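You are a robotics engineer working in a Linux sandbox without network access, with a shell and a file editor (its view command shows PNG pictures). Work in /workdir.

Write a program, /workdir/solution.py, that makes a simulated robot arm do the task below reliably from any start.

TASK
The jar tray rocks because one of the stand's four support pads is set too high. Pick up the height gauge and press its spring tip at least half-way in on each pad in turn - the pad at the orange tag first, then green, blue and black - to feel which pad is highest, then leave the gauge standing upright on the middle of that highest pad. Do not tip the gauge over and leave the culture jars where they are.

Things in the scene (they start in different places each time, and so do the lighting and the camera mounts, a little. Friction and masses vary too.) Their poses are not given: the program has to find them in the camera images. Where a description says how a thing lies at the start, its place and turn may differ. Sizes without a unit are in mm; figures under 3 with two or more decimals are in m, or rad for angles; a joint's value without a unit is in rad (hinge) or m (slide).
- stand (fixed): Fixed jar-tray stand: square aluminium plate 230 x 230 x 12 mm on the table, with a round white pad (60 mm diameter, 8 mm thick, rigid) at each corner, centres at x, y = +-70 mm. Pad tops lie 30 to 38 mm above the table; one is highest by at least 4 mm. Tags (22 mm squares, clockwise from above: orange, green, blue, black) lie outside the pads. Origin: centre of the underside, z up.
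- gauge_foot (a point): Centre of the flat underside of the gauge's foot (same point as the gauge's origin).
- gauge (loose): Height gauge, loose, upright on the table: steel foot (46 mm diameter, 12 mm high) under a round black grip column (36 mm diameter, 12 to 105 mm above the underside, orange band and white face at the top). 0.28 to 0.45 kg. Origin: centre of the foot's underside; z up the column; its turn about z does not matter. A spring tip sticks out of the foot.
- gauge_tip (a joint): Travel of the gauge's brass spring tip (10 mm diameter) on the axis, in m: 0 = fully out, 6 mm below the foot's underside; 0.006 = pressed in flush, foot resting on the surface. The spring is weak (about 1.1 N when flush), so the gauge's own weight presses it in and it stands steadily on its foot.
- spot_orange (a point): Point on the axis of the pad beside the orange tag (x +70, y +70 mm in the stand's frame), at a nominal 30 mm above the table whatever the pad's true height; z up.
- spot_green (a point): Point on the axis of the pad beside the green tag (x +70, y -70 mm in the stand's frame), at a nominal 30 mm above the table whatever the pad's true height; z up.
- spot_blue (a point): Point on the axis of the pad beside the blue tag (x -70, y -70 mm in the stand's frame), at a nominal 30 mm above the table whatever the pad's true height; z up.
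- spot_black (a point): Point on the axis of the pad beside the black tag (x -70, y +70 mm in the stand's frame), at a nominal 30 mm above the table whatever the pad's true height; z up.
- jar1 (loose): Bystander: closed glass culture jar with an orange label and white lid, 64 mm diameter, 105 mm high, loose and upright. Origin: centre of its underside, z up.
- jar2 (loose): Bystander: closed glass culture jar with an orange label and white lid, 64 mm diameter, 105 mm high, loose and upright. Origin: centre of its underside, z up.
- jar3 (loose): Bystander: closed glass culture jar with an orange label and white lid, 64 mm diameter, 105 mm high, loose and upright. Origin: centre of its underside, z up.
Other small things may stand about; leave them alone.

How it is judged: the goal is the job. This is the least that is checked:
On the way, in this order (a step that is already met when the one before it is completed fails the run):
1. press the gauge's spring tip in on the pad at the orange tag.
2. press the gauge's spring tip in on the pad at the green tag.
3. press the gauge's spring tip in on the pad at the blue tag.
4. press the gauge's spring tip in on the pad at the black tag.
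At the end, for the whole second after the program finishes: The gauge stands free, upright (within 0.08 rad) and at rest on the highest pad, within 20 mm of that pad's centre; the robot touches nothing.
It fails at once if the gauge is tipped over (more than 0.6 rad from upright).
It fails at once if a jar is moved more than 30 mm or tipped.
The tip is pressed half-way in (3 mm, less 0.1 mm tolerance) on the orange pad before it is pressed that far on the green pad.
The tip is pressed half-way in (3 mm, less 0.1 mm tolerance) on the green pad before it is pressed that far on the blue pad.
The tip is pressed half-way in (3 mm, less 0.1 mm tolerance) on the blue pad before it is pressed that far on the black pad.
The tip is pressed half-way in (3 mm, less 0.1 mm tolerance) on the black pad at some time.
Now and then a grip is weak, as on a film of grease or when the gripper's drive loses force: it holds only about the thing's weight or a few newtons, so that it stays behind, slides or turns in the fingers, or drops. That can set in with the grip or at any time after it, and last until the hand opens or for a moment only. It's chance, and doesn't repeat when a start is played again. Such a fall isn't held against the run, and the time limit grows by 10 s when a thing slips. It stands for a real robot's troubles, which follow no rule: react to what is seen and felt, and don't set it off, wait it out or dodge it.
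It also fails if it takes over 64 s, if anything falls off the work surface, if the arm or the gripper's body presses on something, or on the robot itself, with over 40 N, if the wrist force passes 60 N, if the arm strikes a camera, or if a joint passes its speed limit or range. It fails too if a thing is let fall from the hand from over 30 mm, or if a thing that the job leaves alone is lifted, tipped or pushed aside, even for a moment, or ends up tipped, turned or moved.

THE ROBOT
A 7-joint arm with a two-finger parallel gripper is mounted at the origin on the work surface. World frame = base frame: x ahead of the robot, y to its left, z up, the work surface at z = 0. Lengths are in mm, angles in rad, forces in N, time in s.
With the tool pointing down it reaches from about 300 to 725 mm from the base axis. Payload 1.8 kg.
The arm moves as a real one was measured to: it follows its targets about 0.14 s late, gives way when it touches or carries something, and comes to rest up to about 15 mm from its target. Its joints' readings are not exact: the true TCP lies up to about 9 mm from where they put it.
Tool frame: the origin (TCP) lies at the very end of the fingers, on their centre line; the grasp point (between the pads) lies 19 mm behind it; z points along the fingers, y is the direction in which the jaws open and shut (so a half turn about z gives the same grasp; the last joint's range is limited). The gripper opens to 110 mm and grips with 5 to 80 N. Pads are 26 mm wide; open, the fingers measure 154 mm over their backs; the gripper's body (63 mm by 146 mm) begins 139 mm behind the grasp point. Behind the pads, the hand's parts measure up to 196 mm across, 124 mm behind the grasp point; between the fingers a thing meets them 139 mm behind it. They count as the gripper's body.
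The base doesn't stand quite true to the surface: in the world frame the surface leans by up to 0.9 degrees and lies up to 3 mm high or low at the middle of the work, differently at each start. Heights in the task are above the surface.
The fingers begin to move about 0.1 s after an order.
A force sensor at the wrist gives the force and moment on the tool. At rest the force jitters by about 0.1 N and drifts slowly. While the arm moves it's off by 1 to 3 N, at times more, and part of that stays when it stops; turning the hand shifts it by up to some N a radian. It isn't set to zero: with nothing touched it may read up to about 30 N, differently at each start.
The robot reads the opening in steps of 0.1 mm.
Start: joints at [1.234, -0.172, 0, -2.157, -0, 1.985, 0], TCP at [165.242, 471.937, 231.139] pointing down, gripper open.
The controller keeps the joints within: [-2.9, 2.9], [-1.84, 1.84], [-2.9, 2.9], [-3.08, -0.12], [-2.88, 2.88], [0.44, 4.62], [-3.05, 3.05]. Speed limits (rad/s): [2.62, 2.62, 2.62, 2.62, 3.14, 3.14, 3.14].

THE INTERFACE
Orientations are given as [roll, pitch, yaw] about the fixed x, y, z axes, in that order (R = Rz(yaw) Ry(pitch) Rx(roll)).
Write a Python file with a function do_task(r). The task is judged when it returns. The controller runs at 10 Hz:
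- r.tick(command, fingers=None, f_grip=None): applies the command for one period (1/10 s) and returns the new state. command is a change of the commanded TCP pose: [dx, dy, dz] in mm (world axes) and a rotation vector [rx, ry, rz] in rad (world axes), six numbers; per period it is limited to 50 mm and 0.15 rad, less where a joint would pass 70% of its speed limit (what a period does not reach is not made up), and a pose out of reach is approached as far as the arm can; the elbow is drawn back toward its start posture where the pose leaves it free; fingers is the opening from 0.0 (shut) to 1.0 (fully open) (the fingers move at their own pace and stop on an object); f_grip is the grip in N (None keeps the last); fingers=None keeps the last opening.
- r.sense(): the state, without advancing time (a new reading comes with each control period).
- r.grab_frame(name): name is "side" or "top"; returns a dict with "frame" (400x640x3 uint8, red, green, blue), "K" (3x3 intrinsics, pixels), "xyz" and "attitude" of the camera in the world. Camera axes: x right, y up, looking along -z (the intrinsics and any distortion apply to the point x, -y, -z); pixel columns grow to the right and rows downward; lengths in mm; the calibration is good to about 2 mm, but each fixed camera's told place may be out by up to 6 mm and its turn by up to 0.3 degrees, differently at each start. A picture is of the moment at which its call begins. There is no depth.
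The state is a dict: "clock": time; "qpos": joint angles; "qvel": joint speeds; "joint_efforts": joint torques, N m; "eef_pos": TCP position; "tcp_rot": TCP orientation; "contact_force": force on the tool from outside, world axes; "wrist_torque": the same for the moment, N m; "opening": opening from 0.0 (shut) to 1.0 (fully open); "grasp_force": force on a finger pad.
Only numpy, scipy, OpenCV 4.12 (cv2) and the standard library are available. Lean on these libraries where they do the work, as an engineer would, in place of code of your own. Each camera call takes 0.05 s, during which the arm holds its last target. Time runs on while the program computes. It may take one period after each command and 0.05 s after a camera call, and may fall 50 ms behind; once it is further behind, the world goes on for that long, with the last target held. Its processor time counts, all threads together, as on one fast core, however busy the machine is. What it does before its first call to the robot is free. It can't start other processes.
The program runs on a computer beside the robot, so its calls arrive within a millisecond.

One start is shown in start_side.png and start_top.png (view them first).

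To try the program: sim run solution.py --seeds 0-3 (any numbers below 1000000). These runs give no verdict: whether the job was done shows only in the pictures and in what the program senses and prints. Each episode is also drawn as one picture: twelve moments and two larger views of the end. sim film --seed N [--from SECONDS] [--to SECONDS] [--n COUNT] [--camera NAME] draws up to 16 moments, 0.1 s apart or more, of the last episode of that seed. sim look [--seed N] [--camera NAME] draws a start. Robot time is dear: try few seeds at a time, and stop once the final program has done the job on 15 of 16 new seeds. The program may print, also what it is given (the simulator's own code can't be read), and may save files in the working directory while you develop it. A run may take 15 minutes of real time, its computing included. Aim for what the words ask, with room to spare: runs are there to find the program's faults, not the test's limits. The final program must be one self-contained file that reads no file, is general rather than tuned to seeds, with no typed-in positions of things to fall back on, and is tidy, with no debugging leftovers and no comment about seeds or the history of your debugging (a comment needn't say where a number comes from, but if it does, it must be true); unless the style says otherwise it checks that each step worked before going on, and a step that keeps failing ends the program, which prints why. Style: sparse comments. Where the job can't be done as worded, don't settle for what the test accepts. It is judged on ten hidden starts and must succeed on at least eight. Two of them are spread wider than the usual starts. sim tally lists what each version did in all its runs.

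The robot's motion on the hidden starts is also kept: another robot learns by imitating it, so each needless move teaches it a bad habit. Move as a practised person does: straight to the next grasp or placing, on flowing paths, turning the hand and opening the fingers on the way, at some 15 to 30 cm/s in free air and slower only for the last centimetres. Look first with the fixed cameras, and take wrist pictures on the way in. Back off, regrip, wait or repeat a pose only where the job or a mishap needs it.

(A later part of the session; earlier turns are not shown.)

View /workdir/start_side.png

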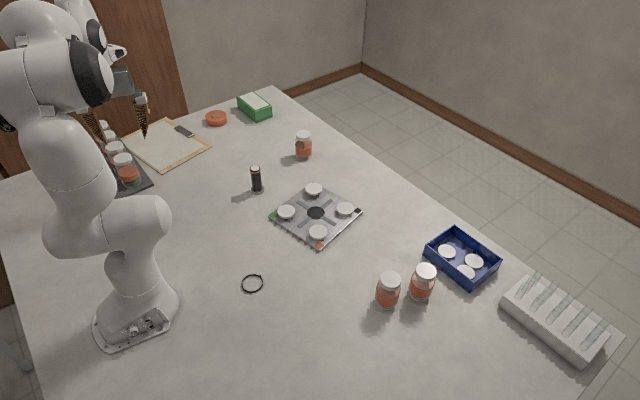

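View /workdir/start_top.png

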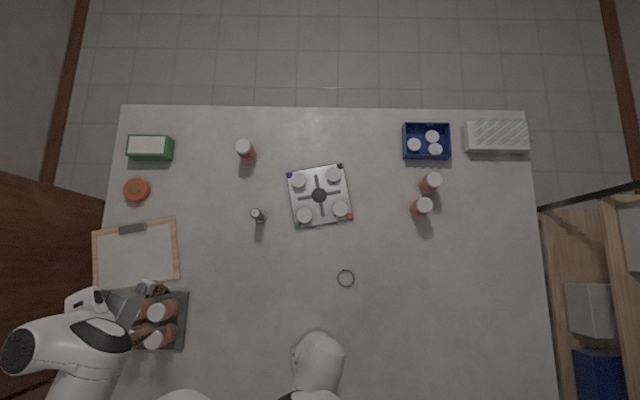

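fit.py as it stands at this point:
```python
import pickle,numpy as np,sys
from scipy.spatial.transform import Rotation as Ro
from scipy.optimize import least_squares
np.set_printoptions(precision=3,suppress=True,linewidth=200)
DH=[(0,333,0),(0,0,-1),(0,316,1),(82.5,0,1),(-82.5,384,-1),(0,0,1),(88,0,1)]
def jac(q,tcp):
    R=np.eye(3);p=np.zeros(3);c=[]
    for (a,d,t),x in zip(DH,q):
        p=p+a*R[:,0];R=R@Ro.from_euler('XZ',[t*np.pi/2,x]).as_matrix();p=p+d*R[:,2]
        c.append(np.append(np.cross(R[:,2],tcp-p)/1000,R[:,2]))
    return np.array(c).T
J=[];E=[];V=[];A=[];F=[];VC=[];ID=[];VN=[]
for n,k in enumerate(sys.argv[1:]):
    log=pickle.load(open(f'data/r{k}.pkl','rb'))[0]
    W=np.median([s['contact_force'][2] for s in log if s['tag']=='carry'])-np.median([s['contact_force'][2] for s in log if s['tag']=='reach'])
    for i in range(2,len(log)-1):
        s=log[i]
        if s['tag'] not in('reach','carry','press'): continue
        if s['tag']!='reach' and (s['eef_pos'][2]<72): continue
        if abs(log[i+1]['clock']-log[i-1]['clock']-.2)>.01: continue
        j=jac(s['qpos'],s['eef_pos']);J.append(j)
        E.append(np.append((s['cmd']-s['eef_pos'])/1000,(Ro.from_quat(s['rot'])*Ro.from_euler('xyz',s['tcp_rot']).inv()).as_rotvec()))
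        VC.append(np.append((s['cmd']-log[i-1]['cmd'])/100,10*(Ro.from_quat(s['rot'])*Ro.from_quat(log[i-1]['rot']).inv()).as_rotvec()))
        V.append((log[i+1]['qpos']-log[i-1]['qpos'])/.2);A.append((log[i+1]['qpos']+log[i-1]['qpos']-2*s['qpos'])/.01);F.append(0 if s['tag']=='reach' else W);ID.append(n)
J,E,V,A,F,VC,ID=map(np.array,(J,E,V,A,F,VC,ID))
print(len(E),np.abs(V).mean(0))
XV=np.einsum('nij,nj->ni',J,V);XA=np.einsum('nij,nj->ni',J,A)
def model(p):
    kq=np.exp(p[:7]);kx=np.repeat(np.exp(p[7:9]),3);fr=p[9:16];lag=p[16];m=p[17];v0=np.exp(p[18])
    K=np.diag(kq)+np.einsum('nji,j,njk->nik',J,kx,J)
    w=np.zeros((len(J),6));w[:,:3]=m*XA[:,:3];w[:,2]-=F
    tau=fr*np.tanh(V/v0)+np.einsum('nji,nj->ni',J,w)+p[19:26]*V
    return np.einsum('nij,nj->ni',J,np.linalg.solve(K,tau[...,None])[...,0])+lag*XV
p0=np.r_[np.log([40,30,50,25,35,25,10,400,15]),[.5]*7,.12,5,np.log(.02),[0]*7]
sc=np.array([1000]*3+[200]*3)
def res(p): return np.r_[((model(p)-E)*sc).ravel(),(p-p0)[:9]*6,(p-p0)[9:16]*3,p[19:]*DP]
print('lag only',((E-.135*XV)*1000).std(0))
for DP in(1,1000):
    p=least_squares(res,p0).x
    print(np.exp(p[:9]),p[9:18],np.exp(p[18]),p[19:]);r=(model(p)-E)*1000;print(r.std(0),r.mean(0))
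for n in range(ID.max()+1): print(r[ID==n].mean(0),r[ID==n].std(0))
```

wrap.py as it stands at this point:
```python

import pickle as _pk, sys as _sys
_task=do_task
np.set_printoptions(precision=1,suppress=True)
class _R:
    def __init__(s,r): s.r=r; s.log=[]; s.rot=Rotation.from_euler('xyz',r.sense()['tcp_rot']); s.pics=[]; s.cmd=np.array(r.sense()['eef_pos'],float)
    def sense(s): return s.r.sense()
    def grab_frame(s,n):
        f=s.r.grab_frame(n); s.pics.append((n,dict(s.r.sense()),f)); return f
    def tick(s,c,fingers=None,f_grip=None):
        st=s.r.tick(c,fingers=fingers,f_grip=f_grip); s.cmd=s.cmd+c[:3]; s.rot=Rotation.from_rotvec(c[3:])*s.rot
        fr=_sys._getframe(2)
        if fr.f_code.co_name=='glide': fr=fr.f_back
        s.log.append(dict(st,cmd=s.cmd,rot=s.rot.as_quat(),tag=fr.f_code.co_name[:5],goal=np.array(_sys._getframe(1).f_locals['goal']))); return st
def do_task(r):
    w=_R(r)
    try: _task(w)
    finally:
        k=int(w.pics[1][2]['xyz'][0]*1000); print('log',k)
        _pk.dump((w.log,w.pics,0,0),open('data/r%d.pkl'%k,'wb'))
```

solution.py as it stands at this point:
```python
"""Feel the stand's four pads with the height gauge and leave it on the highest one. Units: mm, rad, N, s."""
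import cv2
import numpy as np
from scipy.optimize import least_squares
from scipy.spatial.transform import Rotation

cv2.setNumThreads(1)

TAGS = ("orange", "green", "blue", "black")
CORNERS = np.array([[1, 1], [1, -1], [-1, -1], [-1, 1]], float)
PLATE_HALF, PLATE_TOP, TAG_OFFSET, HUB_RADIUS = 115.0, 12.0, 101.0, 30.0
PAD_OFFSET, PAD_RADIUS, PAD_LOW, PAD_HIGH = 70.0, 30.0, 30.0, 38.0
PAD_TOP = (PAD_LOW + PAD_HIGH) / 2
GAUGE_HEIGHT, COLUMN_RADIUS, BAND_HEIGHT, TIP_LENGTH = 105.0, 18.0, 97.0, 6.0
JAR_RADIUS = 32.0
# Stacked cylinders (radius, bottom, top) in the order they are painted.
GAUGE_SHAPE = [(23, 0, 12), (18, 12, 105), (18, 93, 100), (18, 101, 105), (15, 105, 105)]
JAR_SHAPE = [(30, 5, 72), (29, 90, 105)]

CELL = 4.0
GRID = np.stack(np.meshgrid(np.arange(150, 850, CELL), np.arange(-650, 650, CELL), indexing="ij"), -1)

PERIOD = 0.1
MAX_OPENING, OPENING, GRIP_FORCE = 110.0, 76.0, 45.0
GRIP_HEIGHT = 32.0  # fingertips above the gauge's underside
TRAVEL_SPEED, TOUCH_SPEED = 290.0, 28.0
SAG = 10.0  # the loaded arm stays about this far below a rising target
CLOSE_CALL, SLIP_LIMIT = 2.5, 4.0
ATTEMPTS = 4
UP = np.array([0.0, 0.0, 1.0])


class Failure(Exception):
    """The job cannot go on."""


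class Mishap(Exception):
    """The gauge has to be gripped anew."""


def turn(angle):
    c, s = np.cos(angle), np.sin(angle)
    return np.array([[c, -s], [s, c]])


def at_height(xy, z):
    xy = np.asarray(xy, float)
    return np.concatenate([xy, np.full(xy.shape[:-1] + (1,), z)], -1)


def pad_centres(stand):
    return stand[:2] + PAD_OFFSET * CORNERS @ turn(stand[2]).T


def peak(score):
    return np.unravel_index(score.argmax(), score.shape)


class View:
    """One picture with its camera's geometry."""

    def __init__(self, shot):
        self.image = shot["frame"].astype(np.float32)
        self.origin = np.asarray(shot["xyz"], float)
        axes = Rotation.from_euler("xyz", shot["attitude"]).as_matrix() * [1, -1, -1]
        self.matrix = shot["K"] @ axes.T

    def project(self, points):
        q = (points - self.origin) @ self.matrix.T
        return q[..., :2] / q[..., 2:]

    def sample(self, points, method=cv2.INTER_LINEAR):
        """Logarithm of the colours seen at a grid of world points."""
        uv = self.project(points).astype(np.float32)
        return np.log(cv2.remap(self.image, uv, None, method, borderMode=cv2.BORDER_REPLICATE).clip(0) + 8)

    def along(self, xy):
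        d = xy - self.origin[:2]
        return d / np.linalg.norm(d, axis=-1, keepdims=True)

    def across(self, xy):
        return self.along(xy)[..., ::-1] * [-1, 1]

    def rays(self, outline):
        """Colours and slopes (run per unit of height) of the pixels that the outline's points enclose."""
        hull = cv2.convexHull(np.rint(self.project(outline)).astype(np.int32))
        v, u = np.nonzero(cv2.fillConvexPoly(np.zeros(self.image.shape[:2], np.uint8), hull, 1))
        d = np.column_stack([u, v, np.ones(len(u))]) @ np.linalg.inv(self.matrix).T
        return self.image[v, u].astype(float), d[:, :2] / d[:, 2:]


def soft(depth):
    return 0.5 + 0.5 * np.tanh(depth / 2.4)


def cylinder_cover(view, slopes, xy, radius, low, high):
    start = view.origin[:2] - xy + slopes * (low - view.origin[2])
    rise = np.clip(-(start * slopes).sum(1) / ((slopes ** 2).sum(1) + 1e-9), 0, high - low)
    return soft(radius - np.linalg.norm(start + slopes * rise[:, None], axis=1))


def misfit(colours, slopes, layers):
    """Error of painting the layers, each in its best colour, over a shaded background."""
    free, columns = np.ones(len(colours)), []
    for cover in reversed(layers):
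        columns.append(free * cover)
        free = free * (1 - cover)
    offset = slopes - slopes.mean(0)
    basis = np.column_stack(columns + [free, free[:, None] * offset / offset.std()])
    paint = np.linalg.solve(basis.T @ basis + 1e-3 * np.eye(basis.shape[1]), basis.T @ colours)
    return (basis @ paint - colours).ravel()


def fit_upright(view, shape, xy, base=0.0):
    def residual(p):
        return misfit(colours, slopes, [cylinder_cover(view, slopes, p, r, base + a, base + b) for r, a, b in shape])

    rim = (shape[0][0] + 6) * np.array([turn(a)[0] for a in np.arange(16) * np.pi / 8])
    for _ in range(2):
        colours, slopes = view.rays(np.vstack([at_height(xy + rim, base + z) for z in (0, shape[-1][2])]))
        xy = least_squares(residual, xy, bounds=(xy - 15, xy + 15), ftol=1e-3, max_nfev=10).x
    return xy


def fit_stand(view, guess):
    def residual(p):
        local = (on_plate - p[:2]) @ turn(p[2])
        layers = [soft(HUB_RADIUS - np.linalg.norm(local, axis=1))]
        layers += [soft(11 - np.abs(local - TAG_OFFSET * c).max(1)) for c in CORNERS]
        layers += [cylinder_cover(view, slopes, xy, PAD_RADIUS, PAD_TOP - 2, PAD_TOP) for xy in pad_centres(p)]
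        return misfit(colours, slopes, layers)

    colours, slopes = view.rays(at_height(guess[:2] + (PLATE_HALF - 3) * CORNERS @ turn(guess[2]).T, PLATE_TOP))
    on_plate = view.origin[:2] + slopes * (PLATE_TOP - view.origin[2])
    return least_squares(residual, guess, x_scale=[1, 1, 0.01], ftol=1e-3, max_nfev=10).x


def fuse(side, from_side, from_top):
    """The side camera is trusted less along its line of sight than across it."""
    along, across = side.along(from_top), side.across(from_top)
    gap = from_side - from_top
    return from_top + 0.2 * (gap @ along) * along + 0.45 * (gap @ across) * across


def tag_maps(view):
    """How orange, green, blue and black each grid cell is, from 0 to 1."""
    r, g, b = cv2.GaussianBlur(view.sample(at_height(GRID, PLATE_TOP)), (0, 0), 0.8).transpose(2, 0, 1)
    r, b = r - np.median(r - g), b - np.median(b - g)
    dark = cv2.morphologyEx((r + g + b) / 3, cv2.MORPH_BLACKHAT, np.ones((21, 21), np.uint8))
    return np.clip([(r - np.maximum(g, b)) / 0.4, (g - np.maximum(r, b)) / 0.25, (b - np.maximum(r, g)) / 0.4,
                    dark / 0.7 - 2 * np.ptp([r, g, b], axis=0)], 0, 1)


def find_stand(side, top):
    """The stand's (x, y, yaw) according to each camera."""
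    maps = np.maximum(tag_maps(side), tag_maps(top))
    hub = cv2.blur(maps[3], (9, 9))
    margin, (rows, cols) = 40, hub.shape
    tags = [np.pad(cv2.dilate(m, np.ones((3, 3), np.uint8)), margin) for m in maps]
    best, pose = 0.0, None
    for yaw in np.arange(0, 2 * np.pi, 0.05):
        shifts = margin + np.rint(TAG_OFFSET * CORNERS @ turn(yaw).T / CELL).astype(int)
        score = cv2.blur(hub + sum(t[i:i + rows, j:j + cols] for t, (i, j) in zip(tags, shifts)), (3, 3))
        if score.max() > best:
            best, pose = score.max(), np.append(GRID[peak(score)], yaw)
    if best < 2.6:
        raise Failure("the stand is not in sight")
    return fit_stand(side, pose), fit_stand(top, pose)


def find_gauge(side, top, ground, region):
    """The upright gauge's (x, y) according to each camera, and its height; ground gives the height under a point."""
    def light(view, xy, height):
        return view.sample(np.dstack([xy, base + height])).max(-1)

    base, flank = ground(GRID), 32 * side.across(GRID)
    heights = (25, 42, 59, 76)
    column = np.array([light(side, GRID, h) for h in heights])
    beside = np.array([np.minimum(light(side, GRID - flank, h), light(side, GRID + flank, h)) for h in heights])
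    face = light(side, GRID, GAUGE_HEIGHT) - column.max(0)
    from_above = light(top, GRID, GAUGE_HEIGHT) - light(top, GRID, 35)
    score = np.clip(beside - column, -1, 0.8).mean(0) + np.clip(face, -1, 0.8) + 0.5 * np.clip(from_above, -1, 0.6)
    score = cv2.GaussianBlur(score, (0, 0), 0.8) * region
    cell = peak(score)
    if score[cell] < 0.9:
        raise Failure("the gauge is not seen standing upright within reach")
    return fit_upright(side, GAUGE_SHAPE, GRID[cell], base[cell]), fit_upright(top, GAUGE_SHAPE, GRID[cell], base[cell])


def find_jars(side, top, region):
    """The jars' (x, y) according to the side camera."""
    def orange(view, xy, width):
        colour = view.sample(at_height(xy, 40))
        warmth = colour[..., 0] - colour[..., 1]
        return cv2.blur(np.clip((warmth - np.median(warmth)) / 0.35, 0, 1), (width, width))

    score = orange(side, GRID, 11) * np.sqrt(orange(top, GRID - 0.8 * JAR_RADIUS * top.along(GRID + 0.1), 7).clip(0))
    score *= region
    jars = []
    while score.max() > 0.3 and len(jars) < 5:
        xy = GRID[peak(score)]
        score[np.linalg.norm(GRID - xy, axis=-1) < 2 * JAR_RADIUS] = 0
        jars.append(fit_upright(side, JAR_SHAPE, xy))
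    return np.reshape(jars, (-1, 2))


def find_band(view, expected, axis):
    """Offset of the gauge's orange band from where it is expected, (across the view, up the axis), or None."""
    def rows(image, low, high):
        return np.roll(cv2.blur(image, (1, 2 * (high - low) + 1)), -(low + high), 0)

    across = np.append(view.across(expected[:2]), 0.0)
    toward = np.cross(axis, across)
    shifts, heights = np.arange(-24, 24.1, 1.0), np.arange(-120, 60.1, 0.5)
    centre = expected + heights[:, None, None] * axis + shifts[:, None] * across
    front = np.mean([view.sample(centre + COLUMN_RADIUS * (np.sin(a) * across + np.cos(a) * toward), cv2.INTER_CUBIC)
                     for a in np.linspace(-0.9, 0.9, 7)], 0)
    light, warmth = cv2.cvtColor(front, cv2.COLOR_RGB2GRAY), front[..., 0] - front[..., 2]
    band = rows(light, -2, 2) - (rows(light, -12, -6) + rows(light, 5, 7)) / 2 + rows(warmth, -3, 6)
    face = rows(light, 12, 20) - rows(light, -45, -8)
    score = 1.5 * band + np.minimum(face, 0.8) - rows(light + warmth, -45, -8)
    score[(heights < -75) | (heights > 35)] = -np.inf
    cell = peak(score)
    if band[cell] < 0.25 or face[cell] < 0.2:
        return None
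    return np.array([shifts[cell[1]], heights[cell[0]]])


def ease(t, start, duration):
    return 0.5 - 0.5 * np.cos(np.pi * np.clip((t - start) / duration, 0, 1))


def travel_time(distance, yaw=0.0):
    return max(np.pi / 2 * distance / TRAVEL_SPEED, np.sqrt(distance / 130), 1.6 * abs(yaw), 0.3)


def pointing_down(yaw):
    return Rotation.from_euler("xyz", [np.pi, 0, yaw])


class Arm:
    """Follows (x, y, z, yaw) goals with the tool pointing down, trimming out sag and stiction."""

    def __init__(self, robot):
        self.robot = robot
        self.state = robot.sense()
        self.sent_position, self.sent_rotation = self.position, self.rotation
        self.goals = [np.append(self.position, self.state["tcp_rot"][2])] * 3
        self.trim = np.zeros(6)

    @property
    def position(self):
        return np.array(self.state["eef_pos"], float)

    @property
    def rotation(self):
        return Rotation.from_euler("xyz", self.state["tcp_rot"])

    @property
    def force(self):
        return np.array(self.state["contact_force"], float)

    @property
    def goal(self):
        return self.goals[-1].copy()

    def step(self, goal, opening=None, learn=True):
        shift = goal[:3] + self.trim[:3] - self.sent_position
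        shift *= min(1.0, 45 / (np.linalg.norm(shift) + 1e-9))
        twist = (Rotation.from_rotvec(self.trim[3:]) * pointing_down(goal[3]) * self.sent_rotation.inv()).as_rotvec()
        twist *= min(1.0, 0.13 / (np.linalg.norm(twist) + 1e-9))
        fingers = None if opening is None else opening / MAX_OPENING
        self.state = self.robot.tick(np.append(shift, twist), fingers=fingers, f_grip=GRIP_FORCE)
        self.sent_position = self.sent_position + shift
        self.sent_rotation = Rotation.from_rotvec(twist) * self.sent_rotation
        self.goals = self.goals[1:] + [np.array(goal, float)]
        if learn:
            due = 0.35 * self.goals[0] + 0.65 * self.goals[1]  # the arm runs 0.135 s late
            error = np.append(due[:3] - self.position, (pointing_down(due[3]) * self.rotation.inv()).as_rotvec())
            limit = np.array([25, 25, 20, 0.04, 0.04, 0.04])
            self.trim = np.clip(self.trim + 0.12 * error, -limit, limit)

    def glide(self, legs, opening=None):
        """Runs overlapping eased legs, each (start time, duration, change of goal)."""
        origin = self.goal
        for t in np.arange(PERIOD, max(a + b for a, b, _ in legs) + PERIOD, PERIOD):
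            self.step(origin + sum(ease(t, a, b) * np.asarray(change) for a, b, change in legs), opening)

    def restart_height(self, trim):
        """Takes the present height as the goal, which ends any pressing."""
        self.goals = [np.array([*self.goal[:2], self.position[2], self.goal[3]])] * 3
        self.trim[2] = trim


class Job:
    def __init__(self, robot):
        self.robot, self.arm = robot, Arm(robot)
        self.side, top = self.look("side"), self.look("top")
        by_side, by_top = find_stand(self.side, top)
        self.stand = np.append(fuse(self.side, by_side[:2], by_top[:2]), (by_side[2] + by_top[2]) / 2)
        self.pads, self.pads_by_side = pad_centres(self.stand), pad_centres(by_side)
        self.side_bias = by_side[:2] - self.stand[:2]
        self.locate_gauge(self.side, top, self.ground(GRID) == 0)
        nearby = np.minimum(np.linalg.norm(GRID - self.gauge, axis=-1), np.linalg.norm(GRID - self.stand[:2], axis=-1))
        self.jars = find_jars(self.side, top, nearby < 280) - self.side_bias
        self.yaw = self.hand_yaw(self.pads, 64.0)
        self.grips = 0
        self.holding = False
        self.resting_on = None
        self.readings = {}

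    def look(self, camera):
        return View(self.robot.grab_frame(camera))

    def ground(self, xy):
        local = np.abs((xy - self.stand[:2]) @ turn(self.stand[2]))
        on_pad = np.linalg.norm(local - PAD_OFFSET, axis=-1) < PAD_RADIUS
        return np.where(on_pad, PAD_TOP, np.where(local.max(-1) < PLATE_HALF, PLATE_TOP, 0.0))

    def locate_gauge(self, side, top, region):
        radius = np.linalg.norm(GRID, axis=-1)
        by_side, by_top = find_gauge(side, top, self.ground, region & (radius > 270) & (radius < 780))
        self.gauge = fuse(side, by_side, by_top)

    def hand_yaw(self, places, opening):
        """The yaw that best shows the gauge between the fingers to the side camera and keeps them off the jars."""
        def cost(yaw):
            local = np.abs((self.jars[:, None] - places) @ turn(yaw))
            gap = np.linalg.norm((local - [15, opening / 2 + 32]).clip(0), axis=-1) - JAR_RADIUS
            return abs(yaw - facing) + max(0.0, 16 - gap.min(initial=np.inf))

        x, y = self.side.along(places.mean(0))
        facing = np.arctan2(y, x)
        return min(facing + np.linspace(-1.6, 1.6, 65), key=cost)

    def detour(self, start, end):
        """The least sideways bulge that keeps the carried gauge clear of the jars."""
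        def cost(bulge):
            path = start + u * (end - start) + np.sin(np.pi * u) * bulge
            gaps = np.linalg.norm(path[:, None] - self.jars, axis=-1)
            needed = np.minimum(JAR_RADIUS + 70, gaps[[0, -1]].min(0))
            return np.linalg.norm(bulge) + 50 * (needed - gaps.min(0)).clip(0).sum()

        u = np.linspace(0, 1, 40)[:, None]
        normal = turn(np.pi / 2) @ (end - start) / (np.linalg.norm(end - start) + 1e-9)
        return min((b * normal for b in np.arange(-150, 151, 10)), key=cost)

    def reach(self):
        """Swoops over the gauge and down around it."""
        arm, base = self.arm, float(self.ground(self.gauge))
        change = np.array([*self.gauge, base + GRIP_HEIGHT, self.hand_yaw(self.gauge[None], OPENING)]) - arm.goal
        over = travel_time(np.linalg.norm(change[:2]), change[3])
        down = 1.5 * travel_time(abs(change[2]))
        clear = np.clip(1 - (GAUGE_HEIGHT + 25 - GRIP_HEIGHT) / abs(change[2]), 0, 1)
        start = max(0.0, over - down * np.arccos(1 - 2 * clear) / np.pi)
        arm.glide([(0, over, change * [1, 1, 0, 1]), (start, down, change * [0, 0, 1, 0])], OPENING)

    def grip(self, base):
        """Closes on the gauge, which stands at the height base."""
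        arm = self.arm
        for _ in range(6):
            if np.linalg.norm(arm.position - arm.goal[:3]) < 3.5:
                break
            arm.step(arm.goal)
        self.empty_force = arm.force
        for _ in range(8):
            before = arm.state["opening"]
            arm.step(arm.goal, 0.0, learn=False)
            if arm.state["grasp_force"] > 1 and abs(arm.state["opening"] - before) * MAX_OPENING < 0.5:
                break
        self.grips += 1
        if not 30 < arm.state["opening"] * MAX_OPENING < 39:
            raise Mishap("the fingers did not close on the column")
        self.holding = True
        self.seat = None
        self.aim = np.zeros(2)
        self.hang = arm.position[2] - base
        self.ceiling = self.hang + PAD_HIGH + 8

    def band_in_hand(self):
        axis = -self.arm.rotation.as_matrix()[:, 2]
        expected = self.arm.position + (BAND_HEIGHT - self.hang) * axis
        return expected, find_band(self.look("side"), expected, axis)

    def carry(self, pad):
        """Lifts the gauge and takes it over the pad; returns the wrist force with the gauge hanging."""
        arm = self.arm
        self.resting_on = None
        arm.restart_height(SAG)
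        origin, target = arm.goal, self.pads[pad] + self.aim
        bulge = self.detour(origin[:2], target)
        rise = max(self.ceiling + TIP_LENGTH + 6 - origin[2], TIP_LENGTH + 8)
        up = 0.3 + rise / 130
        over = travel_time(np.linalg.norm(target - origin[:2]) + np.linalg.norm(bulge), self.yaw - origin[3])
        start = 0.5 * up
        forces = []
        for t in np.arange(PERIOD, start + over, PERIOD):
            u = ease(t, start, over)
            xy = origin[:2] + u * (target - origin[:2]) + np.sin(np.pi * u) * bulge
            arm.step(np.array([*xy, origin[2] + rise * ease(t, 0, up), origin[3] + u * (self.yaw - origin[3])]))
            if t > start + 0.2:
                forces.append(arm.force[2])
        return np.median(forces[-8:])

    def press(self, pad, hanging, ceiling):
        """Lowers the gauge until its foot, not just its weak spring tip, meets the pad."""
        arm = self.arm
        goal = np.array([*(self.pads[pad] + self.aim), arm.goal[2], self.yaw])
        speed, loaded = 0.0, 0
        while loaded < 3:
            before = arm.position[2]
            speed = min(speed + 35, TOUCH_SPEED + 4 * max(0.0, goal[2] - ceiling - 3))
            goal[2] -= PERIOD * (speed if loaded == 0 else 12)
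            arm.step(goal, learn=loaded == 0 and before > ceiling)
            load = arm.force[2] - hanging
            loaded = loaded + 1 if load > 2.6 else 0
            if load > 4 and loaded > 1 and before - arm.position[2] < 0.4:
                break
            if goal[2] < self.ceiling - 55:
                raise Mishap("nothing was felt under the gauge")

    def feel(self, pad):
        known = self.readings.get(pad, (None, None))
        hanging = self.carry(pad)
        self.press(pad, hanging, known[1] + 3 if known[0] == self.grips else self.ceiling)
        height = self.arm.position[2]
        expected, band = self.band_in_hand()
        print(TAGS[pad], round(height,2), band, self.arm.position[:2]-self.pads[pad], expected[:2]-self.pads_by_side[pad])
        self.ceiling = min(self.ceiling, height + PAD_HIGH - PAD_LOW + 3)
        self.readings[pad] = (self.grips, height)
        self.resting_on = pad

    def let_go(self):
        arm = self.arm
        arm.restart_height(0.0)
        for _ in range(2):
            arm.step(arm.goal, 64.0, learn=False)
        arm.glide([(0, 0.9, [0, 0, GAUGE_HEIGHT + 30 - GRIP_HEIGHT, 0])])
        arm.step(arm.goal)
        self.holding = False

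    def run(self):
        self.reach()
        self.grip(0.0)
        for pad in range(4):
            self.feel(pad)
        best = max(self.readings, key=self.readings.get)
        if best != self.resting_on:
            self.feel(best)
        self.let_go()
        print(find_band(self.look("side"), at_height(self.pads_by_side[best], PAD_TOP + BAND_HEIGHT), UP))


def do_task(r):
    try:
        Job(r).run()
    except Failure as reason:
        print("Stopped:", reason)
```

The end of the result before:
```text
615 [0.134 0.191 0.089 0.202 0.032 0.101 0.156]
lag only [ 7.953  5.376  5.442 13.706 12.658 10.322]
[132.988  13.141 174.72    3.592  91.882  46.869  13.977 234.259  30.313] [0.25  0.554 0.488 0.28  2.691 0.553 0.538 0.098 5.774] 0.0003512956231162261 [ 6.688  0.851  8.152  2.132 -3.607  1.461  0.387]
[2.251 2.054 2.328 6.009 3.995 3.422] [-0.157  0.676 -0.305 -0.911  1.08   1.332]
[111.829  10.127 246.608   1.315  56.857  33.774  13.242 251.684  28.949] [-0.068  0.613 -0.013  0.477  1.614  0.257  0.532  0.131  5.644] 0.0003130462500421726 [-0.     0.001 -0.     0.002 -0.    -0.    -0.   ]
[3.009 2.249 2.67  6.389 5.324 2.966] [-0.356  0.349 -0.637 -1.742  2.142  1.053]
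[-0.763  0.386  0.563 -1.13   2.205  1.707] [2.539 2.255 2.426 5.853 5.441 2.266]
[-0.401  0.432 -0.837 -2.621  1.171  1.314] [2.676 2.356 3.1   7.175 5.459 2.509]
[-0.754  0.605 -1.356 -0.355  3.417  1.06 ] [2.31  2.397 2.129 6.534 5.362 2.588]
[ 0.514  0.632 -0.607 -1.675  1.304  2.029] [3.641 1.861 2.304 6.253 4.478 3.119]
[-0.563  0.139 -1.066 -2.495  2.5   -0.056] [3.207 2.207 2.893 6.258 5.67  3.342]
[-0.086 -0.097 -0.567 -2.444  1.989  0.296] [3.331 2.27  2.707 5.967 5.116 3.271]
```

```bash
cd /workdir; cat >> fit.py <<'E'
print('----')
for name,Vp in (('meas',V),('pinv',np.einsum('nij,nj->ni',np.linalg.pinv(J),XV))):
  for v0 in (.003,.015):
    S=np.tanh(Vp/v0)
    kq=np.array([40,30,50,25,35,25,10.])
    def m2(p):
        K=np.diag(kq)+np.einsum('nji,j,njk->nik',J,np.repeat(p[:2],3),J)
        w=np.zeros((len(J),6));w[:,:3]=p[10]*XA[:,:3];w[:,2]-=F
        tau=p[2:9]*S+np.einsum('nji,nj->ni',J,w)
        return np.einsum('nij,nj->ni',J,np.linalg.solve(K,tau[...,None])[...,0])+p[9]*XV
    p=least_squares(lambda p:((m2(p)-E)*sc).ravel(),np.r_[400,15,[.5]*7,.13,5],x_scale='jac').x
    print(name,v0,p,((m2(p)-E)*1000).std(0))
    def m3(p):
        o=np.einsum('nij,nj->ni',J,p[:7]*S)+p[7]*XV;o[:,:3]+=p[8]*XA[:,:3];o[:,2]-=F*p[9];return o
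    p=least_squares(lambda p:((m3(p)-E)*sc).ravel(),np.zeros(10),x_scale='jac').x
    print('   diag',p*1000,((m3(p)-E)*1000).std(0))
E
python3 fit.py 291221 290282 329448 269073 315676 301448 | sed -n '/----/,$p'
```

```text
----
meas 0.003 [243.908  20.861  -0.182   1.133  -0.113   1.246   1.105   0.099   0.383   0.134   5.099] [3.773 2.58  3.016 7.2   6.555 3.481]
   diag [ -4.751   2.655  -3.673   4.719   9.816   6.434   7.455 163.172  13.854   2.621] [ 5.187  3.063  3.933 11.09  10.837  5.131]
meas 0.015 [243.6    20.394  -0.139   1.181  -0.07    1.342   1.141   0.116   0.392   0.133   5.131] [3.727 2.748 3.008 8.144 6.533 4.307]
   diag [ -5.552   2.81   -4.081   5.038   9.454   7.113   6.509 165.117  14.069   2.629] [ 5.045  3.17   3.997 11.864 10.888  5.631]
pinv 0.003 [240.56   21.214  -0.395   1.09    0.118   1.216   0.927   0.097   0.358   0.136   5.194] [3.755 2.512 3.113 7.821 6.938 4.728]
   diag [ -3.413   2.679  -1.936   4.944   8.453   5.924   8.321 158.942  14.323   2.637] [ 5.325  3.014  3.924 10.921 11.313  5.209]
pinv 0.015 [239.295  21.868  -0.535   1.156   0.298   1.298   1.1     0.111   0.404   0.134   5.15 ] [3.686 2.516 3.08  7.501 6.435 4.675]
   diag [ -4.207   3.018  -2.19    5.42    9.511   6.909   7.877 160.64   14.197   2.642] [ 5.214  3.033  3.972 10.984 11.061  5.481]
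```

```bash
cd /workdir; sed -i '/^for DP/,$d' fit.py; cat >> fit.py <<'E'
Vp=np.einsum('nij,nj->ni',np.linalg.pinv(J),XV)
for nm,Vq in(('meas',V),('pinv',Vp)):
 for free in(0,1):
  for v0 in (.003,.01):
    S=np.tanh(Vq/v0)
    def m2(p):
        kq=np.array([40,30,50,25,35,25,10.])*np.exp(p[14:21]*free)
        K=np.diag(kq)+np.einsum('nji,j,njk->nik',J,np.repeat(p[:2],3),J)
        w=np.zeros((len(J),6));w[:,:3]=p[10]*XA[:,:3]+p[11]*XV[:,:3];w[:,2]-=F; w[:,3:]=p[13]*XV[:,3:]
        tau=p[2:9]*S+np.einsum('nji,nj->ni',J,w)+p[12]*np.array([4,6,5,5,3,2,1])*Vq
        return np.einsum('nij,nj->ni',J,np.linalg.solve(K,tau[...,None])[...,0])+p[9]*XV
    p=least_squares(lambda p:np.r_[((m2(p)-E)*sc).ravel(),p[14:]*20,(p[2:9]-.5)*15],np.r_[400,15,[.5]*7,.05,5,37,1,2,[0]*7],x_scale='jac').x
    print(nm,v0,p,'\n    ',((m2(p)-E)*1000).std(0))
E
python3 fit.py 291221 290282 329448 269073 315676 301448
```

```text
615 [0.134 0.191 0.089 0.202 0.032 0.101 0.156]
lag only [ 7.953  5.376  5.442 13.706 12.658 10.322]
meas 0.003 [228.053  23.515   0.3     0.55    0.495   0.84    1.206   0.328   0.445   0.027   4.844  18.648   1.014   3.028   0.      0.      0.      0.      0.      0.      0.   ] 
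     [3.026 2.487 2.86  6.347 5.53  3.469]
meas 0.01 [228.636  22.824   0.347   0.562   0.548   0.879   1.235   0.357   0.457   0.018   4.859  20.804   1.049   3.097   0.      0.      0.      0.      0.      0.      0.   ] 
     [3.033 2.615 2.862 6.91  5.805 3.86 ]
meas 0.003 [238.351  24.388   0.425   0.522   0.607   0.474   1.36    0.426   0.474   0.099   5.182   2.702   0.339   1.042   0.458  -0.487   0.448  -1.297   0.207   0.323   0.117] 
     [2.466 2.376 2.606 6.261 4.657 3.318]
meas 0.01 [240.418  22.636   0.465   0.543   0.667   0.493   1.35    0.493   0.465   0.09    5.132   5.302   0.357   1.132   0.352  -0.47    0.346  -1.287   0.164   0.352   0.068] 
     [2.499 2.532 2.608 6.862 4.933 3.783]
pinv 0.003 [225.237  25.515  -0.129   0.538   0.464   0.808   0.985   0.249   0.379   0.07    5.07    9.302   0.791   1.453   0.      0.      0.      0.      0.      0.      0.   ] 
     [3.023 2.462 2.935 7.368 5.735 4.773]
pinv 0.01 [225.208  24.78   -0.166   0.562   0.589   0.847   1.098   0.285   0.418   0.056   5.007  12.566   0.846   1.974   0.      0.      0.      0.      0.      0.      0.   ] 
     [3.004 2.469 2.939 7.156 5.515 4.652]
pinv 0.003 [236.428  27.945  -0.09    0.466   0.504   0.467   1.015   0.369   0.433   0.12    5.465  -1.474   0.274  -0.446   0.494  -0.585   0.452  -1.26    0.074   0.328   0.188] 
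     [2.511 2.38  2.685 7.067 4.938 4.765]
pinv 0.01 [237.162  26.282  -0.101   0.5     0.616   0.486   1.136   0.418   0.457   0.111   5.352   0.923   0.287   0.068   0.452  -0.555   0.356  -1.269   0.084   0.339   0.156] 
     [2.488 2.409 2.685 6.902 4.709 4.677]
```

```bash
cd /workdir; sed -i '/^for nm,Vq/,$d' fit.py; cat >> fit.py <<'E'
S=np.tanh(Vp/.005)
def m2(p):
    kq=np.array([40,30,50,25,35,25,10.])*np.exp(p[11:18])
    K=np.diag(kq)+np.einsum('nji,j,njk->nik',J,np.repeat(p[:2],3),J)
    w=np.zeros((len(J),6));w[:,:3]=p[10]*XA[:,:3];w[:,2]-=F
    tau=np.abs(p[2:9])*S+np.einsum('nji,nj->ni',J,w)
    return np.einsum('nij,nj->ni',J,np.linalg.solve(K,tau[...,None])[...,0])+p[9]*XV
p=least_squares(lambda p:np.r_[((m2(p)-E)*sc).ravel(),p[11:]*20,(p[2:9]-.5)*15],np.r_[400,15,[.5]*7,.13,5,[0]*7],x_scale='jac').x
print(p[:11],np.array([40,30,50,25,35,25,10.])*np.exp(p[11:18]),((m2(p)-E)*1000).std(0),np.unique(F))
E
python3 fit.py 291221 290282 329448 269073 315676 301448
```

```text
615 [0.134 0.191 0.089 0.202 0.032 0.101 0.156]
lag only [ 7.953  5.376  5.442 13.706 12.658 10.322]
[247.058  24.87   -0.      0.712   0.123   0.701   0.866   0.284   0.434   0.132   5.507] [76.632 12.903 88.023  8.46  29.01  32.735 11.809] [3.296 2.484 2.846 7.137 5.695 4.688] [-4.345 -3.435 -3.258 -3.113 -3.025 -2.983  0.   ]
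```

```bash
cd /workdir; cat > bd.py <<'E'
import pickle,glob
from solution import *
np.set_printoptions(precision=2,suppress=True,linewidth=200)
X=[];Y=[];XL=[];YL=[]
for fn in sorted(glob.glob('data/r*.pkl')):
    log,pics,_,_=pickle.load(open(fn,'rb'))
    hang=[s for s in log if s['tag']=='grip'][-1]['eef_pos'][2]
    rows=[]
    for n,s,f in pics[2:6]:
        v=View(f);ax=-Rotation.from_euler('xyz',s['tcp_rot']).as_matrix()[:,2]
        b=find_band(v,s['eef_pos']+(97-hang)*ax,ax)
        rows.append([*s['eef_pos'],*ax[:2]*1000,*b])
    rows=np.array(rows);c=rows-rows.mean(0);X.append(c[:,:5]);Y.append(c[:,6])
    print(fn,rows[:,6].mean(),np.linalg.lstsq(c[:,:2]/100,c[:,6],rcond=None)[0],c[:,6])
    lo=rows[np.argsort(rows[:,2])[:3]];lo-=lo.mean(0);XL.append(lo[:,:2]/100);YL.append(lo[:,2])
X=np.vstack(X);Y=np.concatenate(Y)
for k in(2,5):
    p=np.linalg.lstsq(X[:,:k],Y,rcond=None)[0];print(p*100,Y.std(),(Y-X[:,:k]@p).std())
print('low pads slope',np.linalg.lstsq(np.vstack(XL),np.concatenate(YL),rcond=None)[0])
E
python3 bd.py
```

```text
data/r269073.pkl 4.0 [-1.44 -0.48] [-0.5  1.5  0.5 -1.5]
data/r285848.pkl -1.875 [-1.55 -1.12] [-1.62 -1.12  1.38  1.38]
data/r286309.pkl 9.5 [-0.68 -0.88] [ 1.   0.5 -1.  -0.5]
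data/r290282.pkl 2.75 [-1.17  0.5 ] [-1.25  0.25  1.25 -0.25]
data/r291221.pkl -2.375 [-1.66  0.49] [-0.12  1.88 -0.12 -1.62]
data/r292938.pkl -3.75 [-1.31 -0.63] [ 1.75 -0.25 -1.25 -0.25]
data/r296883.pkl -4.25 [-1.51  1.31] [-0.25  2.25 -0.25 -1.75]
data/r301448.pkl -4.625 [-1.96  0.27] [ 1.62 -0.88 -1.88  1.12]
data/r315676.pkl -2.375 [-1.47 -0.54] [ 0.88 -1.12 -1.12  1.38]
data/r329448.pkl 11.0 [-1.72 -0.19] [-1.5  0.   2.  -0.5]
[-1.45 -0.12] 1.1989578808281798 0.5675466043488603
[-1.28 -0.07  2.73 -1.66 -0.26] 1.1989578808281798 0.557705117241829
low pads slope [0.53 0.46]
```

```bash
cd /workdir; python3 - <<'E'
s=open('solution.py').read()
head=s[:s.index('def ease(')]
head=head.replace('''GRIP_HEIGHT = 32.0  # fingertips above the gauge's underside
TRAVEL_SPEED, TOUCH_SPEED = 290.0, 28.0
SAG = 10.0  # the loaded arm stays about this far below a rising target
CLOSE_CALL, SLIP_LIMIT = 2.5, 4.0
ATTEMPTS = 4
UP = np.array([0.0, 0.0, 1.0])
''','''GRIP_HEIGHT = 30.0  # fingertips above the gauge's underside
GAUGE_WEIGHT = 3.5
TRAVEL_SPEED, TOUCH_SPEED = 290.0, 26.0
CLOSE_CALL = 2.5  # a smaller lead is felt again
ATTEMPTS = 5
UP = np.array([0.0, 0.0, 1.0])

# Per link: length (mm), offset (mm), twist (quarter turns).
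LINKS = [(0, 333, 0), (0, 0, -1), (0, 316, 1), (82.5, 0, 1), (-82.5, 384, -1), (0, 0, 1), (88, 0, 1)]
# Compliance and friction in SI units, fitted to the arm's tracking errors.
JOINT_STIFFNESS = np.diag([77, 13, 88, 8.5, 29, 33, 12])
TOOL_STIFFNESS = np.diag([247, 247, 247, 25, 25, 25])
JOINT_FRICTION = np.array([0.0, 0.71, 0.12, 0.70, 0.87, 0.28, 0.43])
''')
head=head.replace('''    """The gauge has to be gripped anew."""
''','''    """The gauge is not in the hand as it should be."""
''')
tail='''def ease(t, start, duration):
    return 0.5 - 0.5 * np.cos(np.pi * np.clip((t - start) / duration, 0, 1))


def travel_time(distance, yaw=0.0):
    return max(np.pi / 2 * distance / TRAVEL_SPEED, np.sqrt(distance / 130), 1.6 * abs(yaw), 0.2)


def pointing_down(yaw):
    return Rotation.from_euler("xyz", [np.pi, 0, yaw])


def jacobian(joints, tcp):
    axes, origin, columns = np.eye(3), np.zeros(3), []
    for (length, offset, twist), angle in zip(LINKS, joints):
        origin = origin + length * axes[:, 0]
        axes = axes @ Rotation.from_euler("XZ", [twist * np.pi / 2, angle]).as_matrix()
        origin = origin + offset * axes[:, 2]
        columns.append(np.append(np.cross(axes[:, 2], tcp - origin) / 1000, axes[:, 2]))
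    return np.transpose(columns)


class Arm:
    """Follows (x, y, z, yaw) goals with the tool pointing down, making up for friction and load."""

    def __init__(self, robot):
        self.robot = robot
        self.state = robot.sense()
        self.sent_position, self.sent_rotation = self.position, self.rotation
        self.goals = [np.append(self.position, self.state["tcp_rot"][2])] * 3
        self.trim, self.drag = np.zeros(6), np.zeros(7)
        self.load = 0.0

    @property
    def position(self):
        return np.array(self.state["eef_pos"], float)

    @property
    def rotation(self):
        return Rotation.from_euler("xyz", self.state["tcp_rot"])

    @property
    def force(self):
        return np.array(self.state["contact_force"], float)

    @property
    def goal(self):
        return self.goals[-1].copy()

    def lead(self, move):
        """How far the target has to lead the tool to overcome joint friction and carry the load."""
        jac = jacobian(self.state["qpos"], self.position)
        joint_move = np.linalg.pinv(jac, rcond=0.02) @ [*move[:3] / 1000, 0, 0, move[3]]
        self.drag = np.clip(self.drag + joint_move / 0.002, -1, 1)
        torque = JOINT_FRICTION * self.drag + self.load * jac[2]
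        give = jac @ np.linalg.solve(JOINT_STIFFNESS + jac.T @ TOOL_STIFFNESS @ jac, torque)
        return give * [1000, 1000, 1000, 1, 1, 1]

    def step(self, goal, opening=None, learn=(1, 1, 1)):
        """One period toward the goal; learn says along which axes a remaining error is trimmed out."""
        offset = self.trim + self.lead(goal - self.goal)
        shift = goal[:3] + offset[:3] - self.sent_position
        shift *= min(1.0, 45 / (np.linalg.norm(shift) + 1e-9))
        twist = (Rotation.from_rotvec(offset[3:]) * pointing_down(goal[3]) * self.sent_rotation.inv()).as_rotvec()
        twist *= min(1.0, 0.13 / (np.linalg.norm(twist) + 1e-9))
        fingers = None if opening is None else opening / MAX_OPENING
        self.state = self.robot.tick(np.append(shift, twist), fingers=fingers, f_grip=GRIP_FORCE)
        self.sent_position = self.sent_position + shift
        self.sent_rotation = Rotation.from_rotvec(twist) * self.sent_rotation
        self.goals = self.goals[1:] + [np.array(goal, float)]
        due = 0.35 * self.goals[0] + 0.65 * self.goals[1]  # the arm runs 0.135 s late
        error = np.append((due[:3] - self.position) * learn, (pointing_down(due[3]) * self.rotation.inv()).as_rotvec())
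        limit = np.array([25, 25, 15, 0.03, 0.03, 0.03])
        self.trim = np.clip(self.trim + 0.1 * error, -limit, limit)

    def hold(self, periods, opening=None):
        for _ in range(periods):
            self.step(self.goal, opening, learn=0)

    def glide(self, legs, opening=None):
        """Runs overlapping eased legs, each (start time, duration, change of goal)."""
        origin = self.goal
        for t in np.arange(PERIOD, max(a + b for a, b, _ in legs) + PERIOD, PERIOD):
            self.step(origin + sum(ease(t, a, b) * np.asarray(change) for a, b, change in legs), opening)

    def stop_pressing(self):
        self.goals = [np.array([*self.goal[:2], self.position[2], self.goal[3]])] * 3

    def halt(self):
        self.goals = [np.append(self.position, self.goal[3])] * 3
        self.drag[:] = 0
        self.hold(3)


class Job:
    def __init__(self, robot):
        self.robot, self.arm = robot, Arm(robot)
        self.side, top = self.look("side"), self.look("top")
        by_side, by_top = find_stand(self.side, top)
        self.stand = np.append(fuse(self.side, by_side[:2], by_top[:2]), (by_side[2] + by_top[2]) / 2)
        self.pads = pad_centres(self.stand)
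        self.side_bias = by_side[:2] - self.stand[:2]
        self.locate_gauge(self.side, top, self.ground(GRID) == 0)
        nearby = np.minimum(np.linalg.norm(GRID - self.gauge, axis=-1), np.linalg.norm(GRID - self.stand[:2], axis=-1))
        self.jars = find_jars(self.side, top, nearby < 280) - self.side_bias
        self.yaw = self.hand_yaw(self.pads, OPENING)
        self.aim = np.zeros(2)  # where the TCP goes to centre the gauge, relative to a pad
        self.holding = False
        self.hang = GRIP_HEIGHT  # TCP above the gauge's underside
        self.ceiling = 0.0  # the highest the TCP can be when the foot meets a pad
        self.seat = None  # offset of the band when the gauge was last seen in the hand
        self.grip_number = 0  # heights compare only within one unbroken grip
        self.readings = {}  # pad: (grip number, TCP height), the latest last
        self.resting_on = None

    def look(self, camera):
        return View(self.robot.grab_frame(camera))

    def ground(self, xy):
        local = np.abs((xy - self.stand[:2]) @ turn(self.stand[2]))
        on_pad = np.linalg.norm(local - PAD_OFFSET, axis=-1) < PAD_RADIUS
        return np.where(on_pad, PAD_TOP, np.where(local.max(-1) < PLATE_HALF, PLATE_TOP, 0.0))

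    def locate_gauge(self, side, top, region):
        radius = np.linalg.norm(GRID, axis=-1)
        by_side, by_top = find_gauge(side, top, self.ground, region & (radius > 270) & (radius < 780))
        self.gauge = fuse(side, by_side, by_top)

    def band_in_hand(self):
        axis = -self.arm.rotation.as_matrix()[:, 2]
        expected = self.arm.position + (BAND_HEIGHT - self.hang) * axis + np.append(self.side_bias, 0)
        return find_band(self.look("side"), expected, axis)

    def gauge_offset(self, xy, base):
        """Where the side camera sees the standing gauge relative to a point at the height base, or None."""
        expected = at_height(xy + self.side_bias, base + BAND_HEIGHT)
        band = find_band(self.look("side"), expected, UP)
        if band is None:
            return None
        sight = expected - self.side.origin
        return band[0] * self.side.across(xy) - band[1] * sight[:2] / sight[2]

    def hand_yaw(self, places, opening):
        """The yaw that best shows the gauge between the fingers to the side camera and keeps them off the jars."""
        def cost(yaw):
            local = np.abs((self.jars[:, None] - places) @ turn(yaw))
            gap = np.linalg.norm((local - [15, opening / 2 + 32]).clip(0), axis=-1) - JAR_RADIUS
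            return abs(yaw - facing) + max(0.0, 16 - gap.min(initial=np.inf))

        x, y = self.side.along(places.mean(0))
        facing = np.arctan2(y, x)
        return min(facing + np.linspace(-1.6, 1.6, 65), key=cost)

    def route(self, start, end):
        """The straightest path, as a function of progress from 0 to 1, that keeps the hand clear of the jars."""
        def path(u, bulge):
            return start + u * (end - start) + np.sin(np.pi * u) * bulge * normal

        def cost(bulge):
            gaps = np.linalg.norm(path(np.linspace(0, 1, 40)[:, None], bulge)[:, None] - self.jars, axis=-1)
            needed = np.minimum(JAR_RADIUS + 70, gaps[[0, -1]].min(0))
            return abs(bulge) + 50 * (needed - gaps.min(0)).clip(0).sum()

        normal = turn(np.pi / 2) @ (end - start) / (np.linalg.norm(end - start) + 1e-9)
        least = min(range(-150, 151, 10), key=cost)
        return lambda u: path(u, least)

    def pick_up(self):
        """Swoops over the gauge, down around it, and grips."""
        arm, base = self.arm, float(self.ground(self.gauge))
        change = np.array([*self.gauge, base + GRIP_HEIGHT, self.hand_yaw(self.gauge[None], OPENING)]) - arm.goal
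        over = travel_time(np.linalg.norm(change[:2]), change[3])
        down = 1.25 * travel_time(abs(change[2]))
        clear = np.clip(1 - (GAUGE_HEIGHT + 22 - GRIP_HEIGHT) / abs(change[2]), 0, 1)
        start = max(0.0, over - down * np.arccos(1 - 2 * clear) / np.pi)
        arm.glide([(0, over, change * [1, 1, 0, 1]), (start, down, change * [0, 0, 1, 0])], OPENING)
        self.grip(base)

    def grip(self, base):
        """Closes on the gauge, which stands at the height base."""
        arm = self.arm
        for _ in range(6):
            if np.linalg.norm(arm.position - arm.goal[:3]) < 3.5:
                break
            arm.step(arm.goal)
        for _ in range(8):
            before = arm.state["opening"]
            arm.hold(1, 0.0)
            if arm.state["grasp_force"] > 1 and abs(arm.state["opening"] - before) * MAX_OPENING < 0.5:
                break
        self.grip_number += 1
        self.check_opening()
        self.holding = True
        self.hang = arm.position[2] - base
        self.ceiling = self.hang + PAD_HIGH + 7
        self.seat = self.band_in_hand()

    def check_opening(self):
        if abs(self.arm.state["opening"] * MAX_OPENING - 2 * COLUMN_RADIUS) > 6:
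            raise Mishap("the column is not between the fingers")

    def check_seat(self, limit):
        """Looks whether the gauge has moved in the fingers."""
        band = self.band_in_hand()
        if band is not None and self.seat is not None and abs(band[1] - self.seat[1]) > limit:
            raise Mishap(f"the gauge slid {band[1] - self.seat[1]:+.0f} mm in the fingers")
        return band

    def carry(self, pad):
        """Lifts the gauge and takes it over the pad; returns the wrist force with the gauge hanging."""
        arm = self.arm
        self.resting_on = None
        arm.stop_pressing()
        arm.load = GAUGE_WEIGHT
        origin = arm.goal
        path = self.route(origin[:2], self.pads[pad] + self.aim)
        progress = np.linspace(0, 1, 50)
        points = path(ease(progress, 0, 1)[:, None])
        length = np.linalg.norm(np.diff(points, axis=0), axis=1).sum()
        over = travel_time(length, self.yaw - origin[3])

        # Clear the surface at once, and the pads before the foot comes near them.
        rise = max(self.ceiling + TIP_LENGTH + 6 - origin[2], TIP_LENGTH + 12)
        first = min(rise, 26.0)
        near = over * progress[(np.linalg.norm(points[:, None] - self.pads, axis=-1).min(1) < 85).argmax()]
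        climb = travel_time(rise - first) if rise > first + 1 else 0.0
        wait = max(0.0, climb - near - 0.2)

        start, forces = np.inf, []
        for t in np.arange(PERIOD, 10, PERIOD):
            u = ease(t, start, over)
            z = first * ease(t, 0, 0.5) + (rise - first) * ease(t, start + near - climb, climb + PERIOD)
            arm.step(np.array([*path(u), origin[2] + z, origin[3] + u * (self.yaw - origin[3])]))
            self.check_opening()
            if start == np.inf:
                if arm.position[2] > origin[2] + TIP_LENGTH + 1:
                    self.check_seat(3.5)
                    start = t + wait - PERIOD / 2
                continue
            forces.append(arm.force)
            jolt = arm.force - np.median(forces, 0)
            if np.linalg.norm(jolt) > 15:
                raise Mishap("the gauge struck something")
            if jolt[2] > 2.2 or np.linalg.norm(jolt[:2]) > 5:
                self.check_seat(10)
            if t + 1.5 * PERIOD > start + over:
                return np.median(forces[-10:], 0)[2]
        raise Failure("the arm does not lift the gauge")

    def press(self, pad, hanging):
        """Lowers the gauge until its foot, not just its weak spring tip, meets the pad."""
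        arm = self.arm
        grip_number, height = self.readings.get(pad, (None, None))
        slow_from = height + 5 if grip_number == self.grip_number else self.ceiling
        goal = np.array([*(self.pads[pad] + self.aim), arm.goal[2], self.yaw])
        speed, loaded = 0.0, 0
        while True:
            before = arm.position[2]
            speed = min(speed + 25, TOUCH_SPEED + 3 * max(0.0, goal[2] - slow_from - 3))
            goal[2] -= PERIOD * (12 if loaded else speed)
            arm.step(goal, learn=0 if loaded else (2, 2, 0))
            load = arm.force[2] - hanging
            loaded = loaded + 1 if load > 2.6 else 0
            if loaded > 1 and load > 3.5 and before - arm.position[2] < 0.5 or loaded > 5:
                return
            if goal[2] < self.ceiling - 42:
                raise Mishap(f"the {TAGS[pad]} pad was not felt")

    def touch(self, pad):
        """Presses the gauge on the pad and notes the height."""
        arm = self.arm
        felt = any(number == self.grip_number for number, _ in self.readings.values())
        self.press(pad, self.carry(pad))
        height = arm.position[2]
        band = self.check_seat(5.5 if felt else 9)
        print(TAGS[pad], round(height,2), band, self.seat, arm.position[:2]-self.pads[pad]-self.aim) #DBG
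        if height < self.ceiling - (20 if felt else 26):
            raise Mishap(f"the gauge went down beside the {TAGS[pad]} pad")
        self.seat = band
        if band is not None:
            self.aim += 0.6 * (-np.clip(band[0], -12, 12) * self.side.across(self.pads[pad]) - self.aim)
        self.ceiling = min(self.ceiling, height + PAD_HIGH - PAD_LOW + 3)
        self.readings.pop(pad, None)
        self.readings[pad] = (self.grip_number, height)
        self.resting_on = pad

    def release(self):
        self.arm.stop_pressing()
        self.arm.load = 0.0
        self.arm.hold(2, OPENING)
        self.holding, self.resting_on = False, None

    def withdraw(self, base):
        arm = self.arm
        rise = max(base + GAUGE_HEIGHT + 25 - arm.goal[2], 0.0)
        arm.glide([(0, travel_time(rise), [0, 0, rise, 0])])

    def search(self):
        """Swings the arm out of the top camera's way and finds the gauge again."""
        arm = self.arm
        last = arm.goal[:2]
        self.withdraw(PAD_HIGH)
        aside = turn(0.5) @ last * 480 / np.linalg.norm(last) - last
        arm.glide([(0, 0.8, [0, 0, 220 - arm.goal[2], 0]), (0, travel_time(np.linalg.norm(aside)), [*aside, 0, 0])])
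        self.locate_gauge(self.look("side"), self.look("top"), np.linalg.norm(GRID - last, axis=-1) < 220)

    def recover(self):
        """Lets the gauge stand where it is and grips it anew."""
        raise Failure("todo")

    def feel(self, pad):
        for _ in range(ATTEMPTS):
            try:
                if not self.holding:
                    self.pick_up()
                return self.touch(pad)
            except Mishap as mishap:
                print(f"Gripping anew: {mishap}")
                self.recover()
        raise Failure(f"the gauge could not be pressed on the {TAGS[pad]} pad")

    def unbeaten(self, pads, margin):
        readings = [self.readings[pad] for pad in pads]
        return [pad for pad, (number, height) in zip(pads, readings)
                if not any(n == number and h > height + margin for n, h in readings)]

    def find_highest(self):
        for pad in range(len(TAGS)):
            self.feel(pad)
        rivals = self.unbeaten(range(len(TAGS)), CLOSE_CALL)
        for _ in range(ATTEMPTS):
            if len(rivals) == 1:
                return rivals[0]
            oldest = next(pad for pad in self.readings if pad in rivals)
            self.feel(oldest)
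            rivals = self.unbeaten(rivals, 0.0)
        raise Failure("the pads' heights could not be compared")

    def leave_on(self, pad):
        for _ in range(ATTEMPTS):
            if self.resting_on != pad:
                self.feel(pad)
            self.release()
            self.withdraw(PAD_HIGH)
            self.arm.hold(1)
            offset = self.gauge_offset(self.pads[pad], PAD_HIGH - 1)
            print('final',offset) #DBG
            if offset is not None and np.linalg.norm(offset) < 15:
                return
            self.search()
            if np.linalg.norm(self.gauge - self.pads[pad]) < 12:
                return
        raise Failure(f"the gauge does not stay on the middle of the {TAGS[pad]} pad")


def do_task(r):
    try:
        job = Job(r)
        highest = job.find_highest()
        job.leave_on(highest)
        print(f"The gauge stands on the {TAGS[highest]} pad, the highest.")
    except Failure as reason:
        print(f"Stopped: {reason}.")
'''
tail=tail.replace('''        start, forces = np.inf, []
''','''        start, forces = np.inf, []
''')
rec='''        """Takes a new grip on a gauge that has slid, or finds it again if it is out of the hand."""
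        arm = self.arm
        arm.halt()
        xy = arm.position[:2]
        base = float(self.ground(xy))
        band = self.band_in_hand() if self.holding else None
        if band is not None and self.seat is not None:
            slide = self.seat[1] - band[1]
            if not self.lifting and arm.position[2] - self.hang - slide > base + 9:
                self.hang, self.ceiling, self.seat = self.hang + slide, self.ceiling + slide, self.seat
                self.grip_number += 1
                return
'''
open('solution.py','w').write(head+tail)
E
sed -i "s/if fr.f_code.co_name=='glide'/if fr.f_code.co_name in('glide','hold')/" wrap.py
cat solution.py wrap.py > dev.py; sim run dev.py --seeds 10-13
```

```text
seed 10: ran (21.01 s, 0.26 s of it while the program computed)
  peaks (forces smoothed over 0.04 s; joint_speed as a share of its limit): {'wrist_N': 3.82, 'joint_speed': 0.33}
  printed:
    orange 55.29 [8.  3.5] [5. 4.] [0.4 1.4]
    green 62.15 None [8.  3.5] [-2.2 -0.2]
    blue 56.16 [7. 5.] None [-0.7 -0.8]
    black 55.24 [6. 3.] [7. 5.] [-0.7 -0.1]
    green 61.46 None [6. 3.] [-2.8  2. ]
    final [-2.6  3.3]
    The gauge stands on the green pad, the highest.
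    log 328153
seed 11: ran (18.64 s, 0.24 s of it while the program computed)
  peaks (forces smoothed over 0.04 s; joint_speed as a share of its limit): {'wrist_N': 6.01, 'joint_speed': 0.3}
  printed:
    orange 60.09 [5. 5.] [5.  3.5] [-0.4  1.8]
    green 59.22 [5. 4.] [5. 5.] [ 1.2 -0.3]
    blue 66.18 [4. 2.] [5. 4.] [ 0.4 -1.9]
    black 62.2 [4.  2.5] [4. 2.] [-2.2  1.9]
    blue 66.22 [5. 2.] [4.  2.5] [-0.  -0.9]
    final [2.1 4.6]
    The gauge stands on the blue pad, the highest.
    log 279084
seed 12: ran (19.25 s, 0.25 s of it while the program computed)
  peaks (forces smoothed over 0.04 s; joint_speed as a share of its limit): {'wrist_N': 5.69, 'joint_speed': 0.29}
  printed:
    orange 62.82 [6. 1.] [6. 1.] [-0.3  3.1]
    green 59.62 [8. 2.] [6. 1.] [-1.2 -0.9]
    blue 66.49 [6. 1.] [8. 2.] [-1.1 -1.3]
    black 61.97 [ 6.  -0.5] [6. 1.] [ 0.1 -0.3]
    blue 66.49 [6. 1.] [ 6.  -0.5] [-3.4  0.2]
    final [-3.4  3.9]
    The gauge stands on the blue pad, the highest.
    log 285957
seed 13: ran (5.89 s, 0.29 s of it while the program computed)
  peaks (forces smoothed over 0.04 s; joint_speed as a share of its limit): {'wrist_N': 3.04, 'joint_speed': 0.2}
  printed:
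    Gripping anew: the gauge slid -10 mm in the fingers
    Stopped: todo.
    log 324528
seed 10 drawn, picture: /workdir/pics/film_36_10.png
seed 11 drawn, picture: /workdir/pics/film_36_11.png
seed 12 drawn, picture: /workdir/pics/film_36_12.png
seed 13 drawn, picture: /workdir/pics/film_36_13.png
4 run
```

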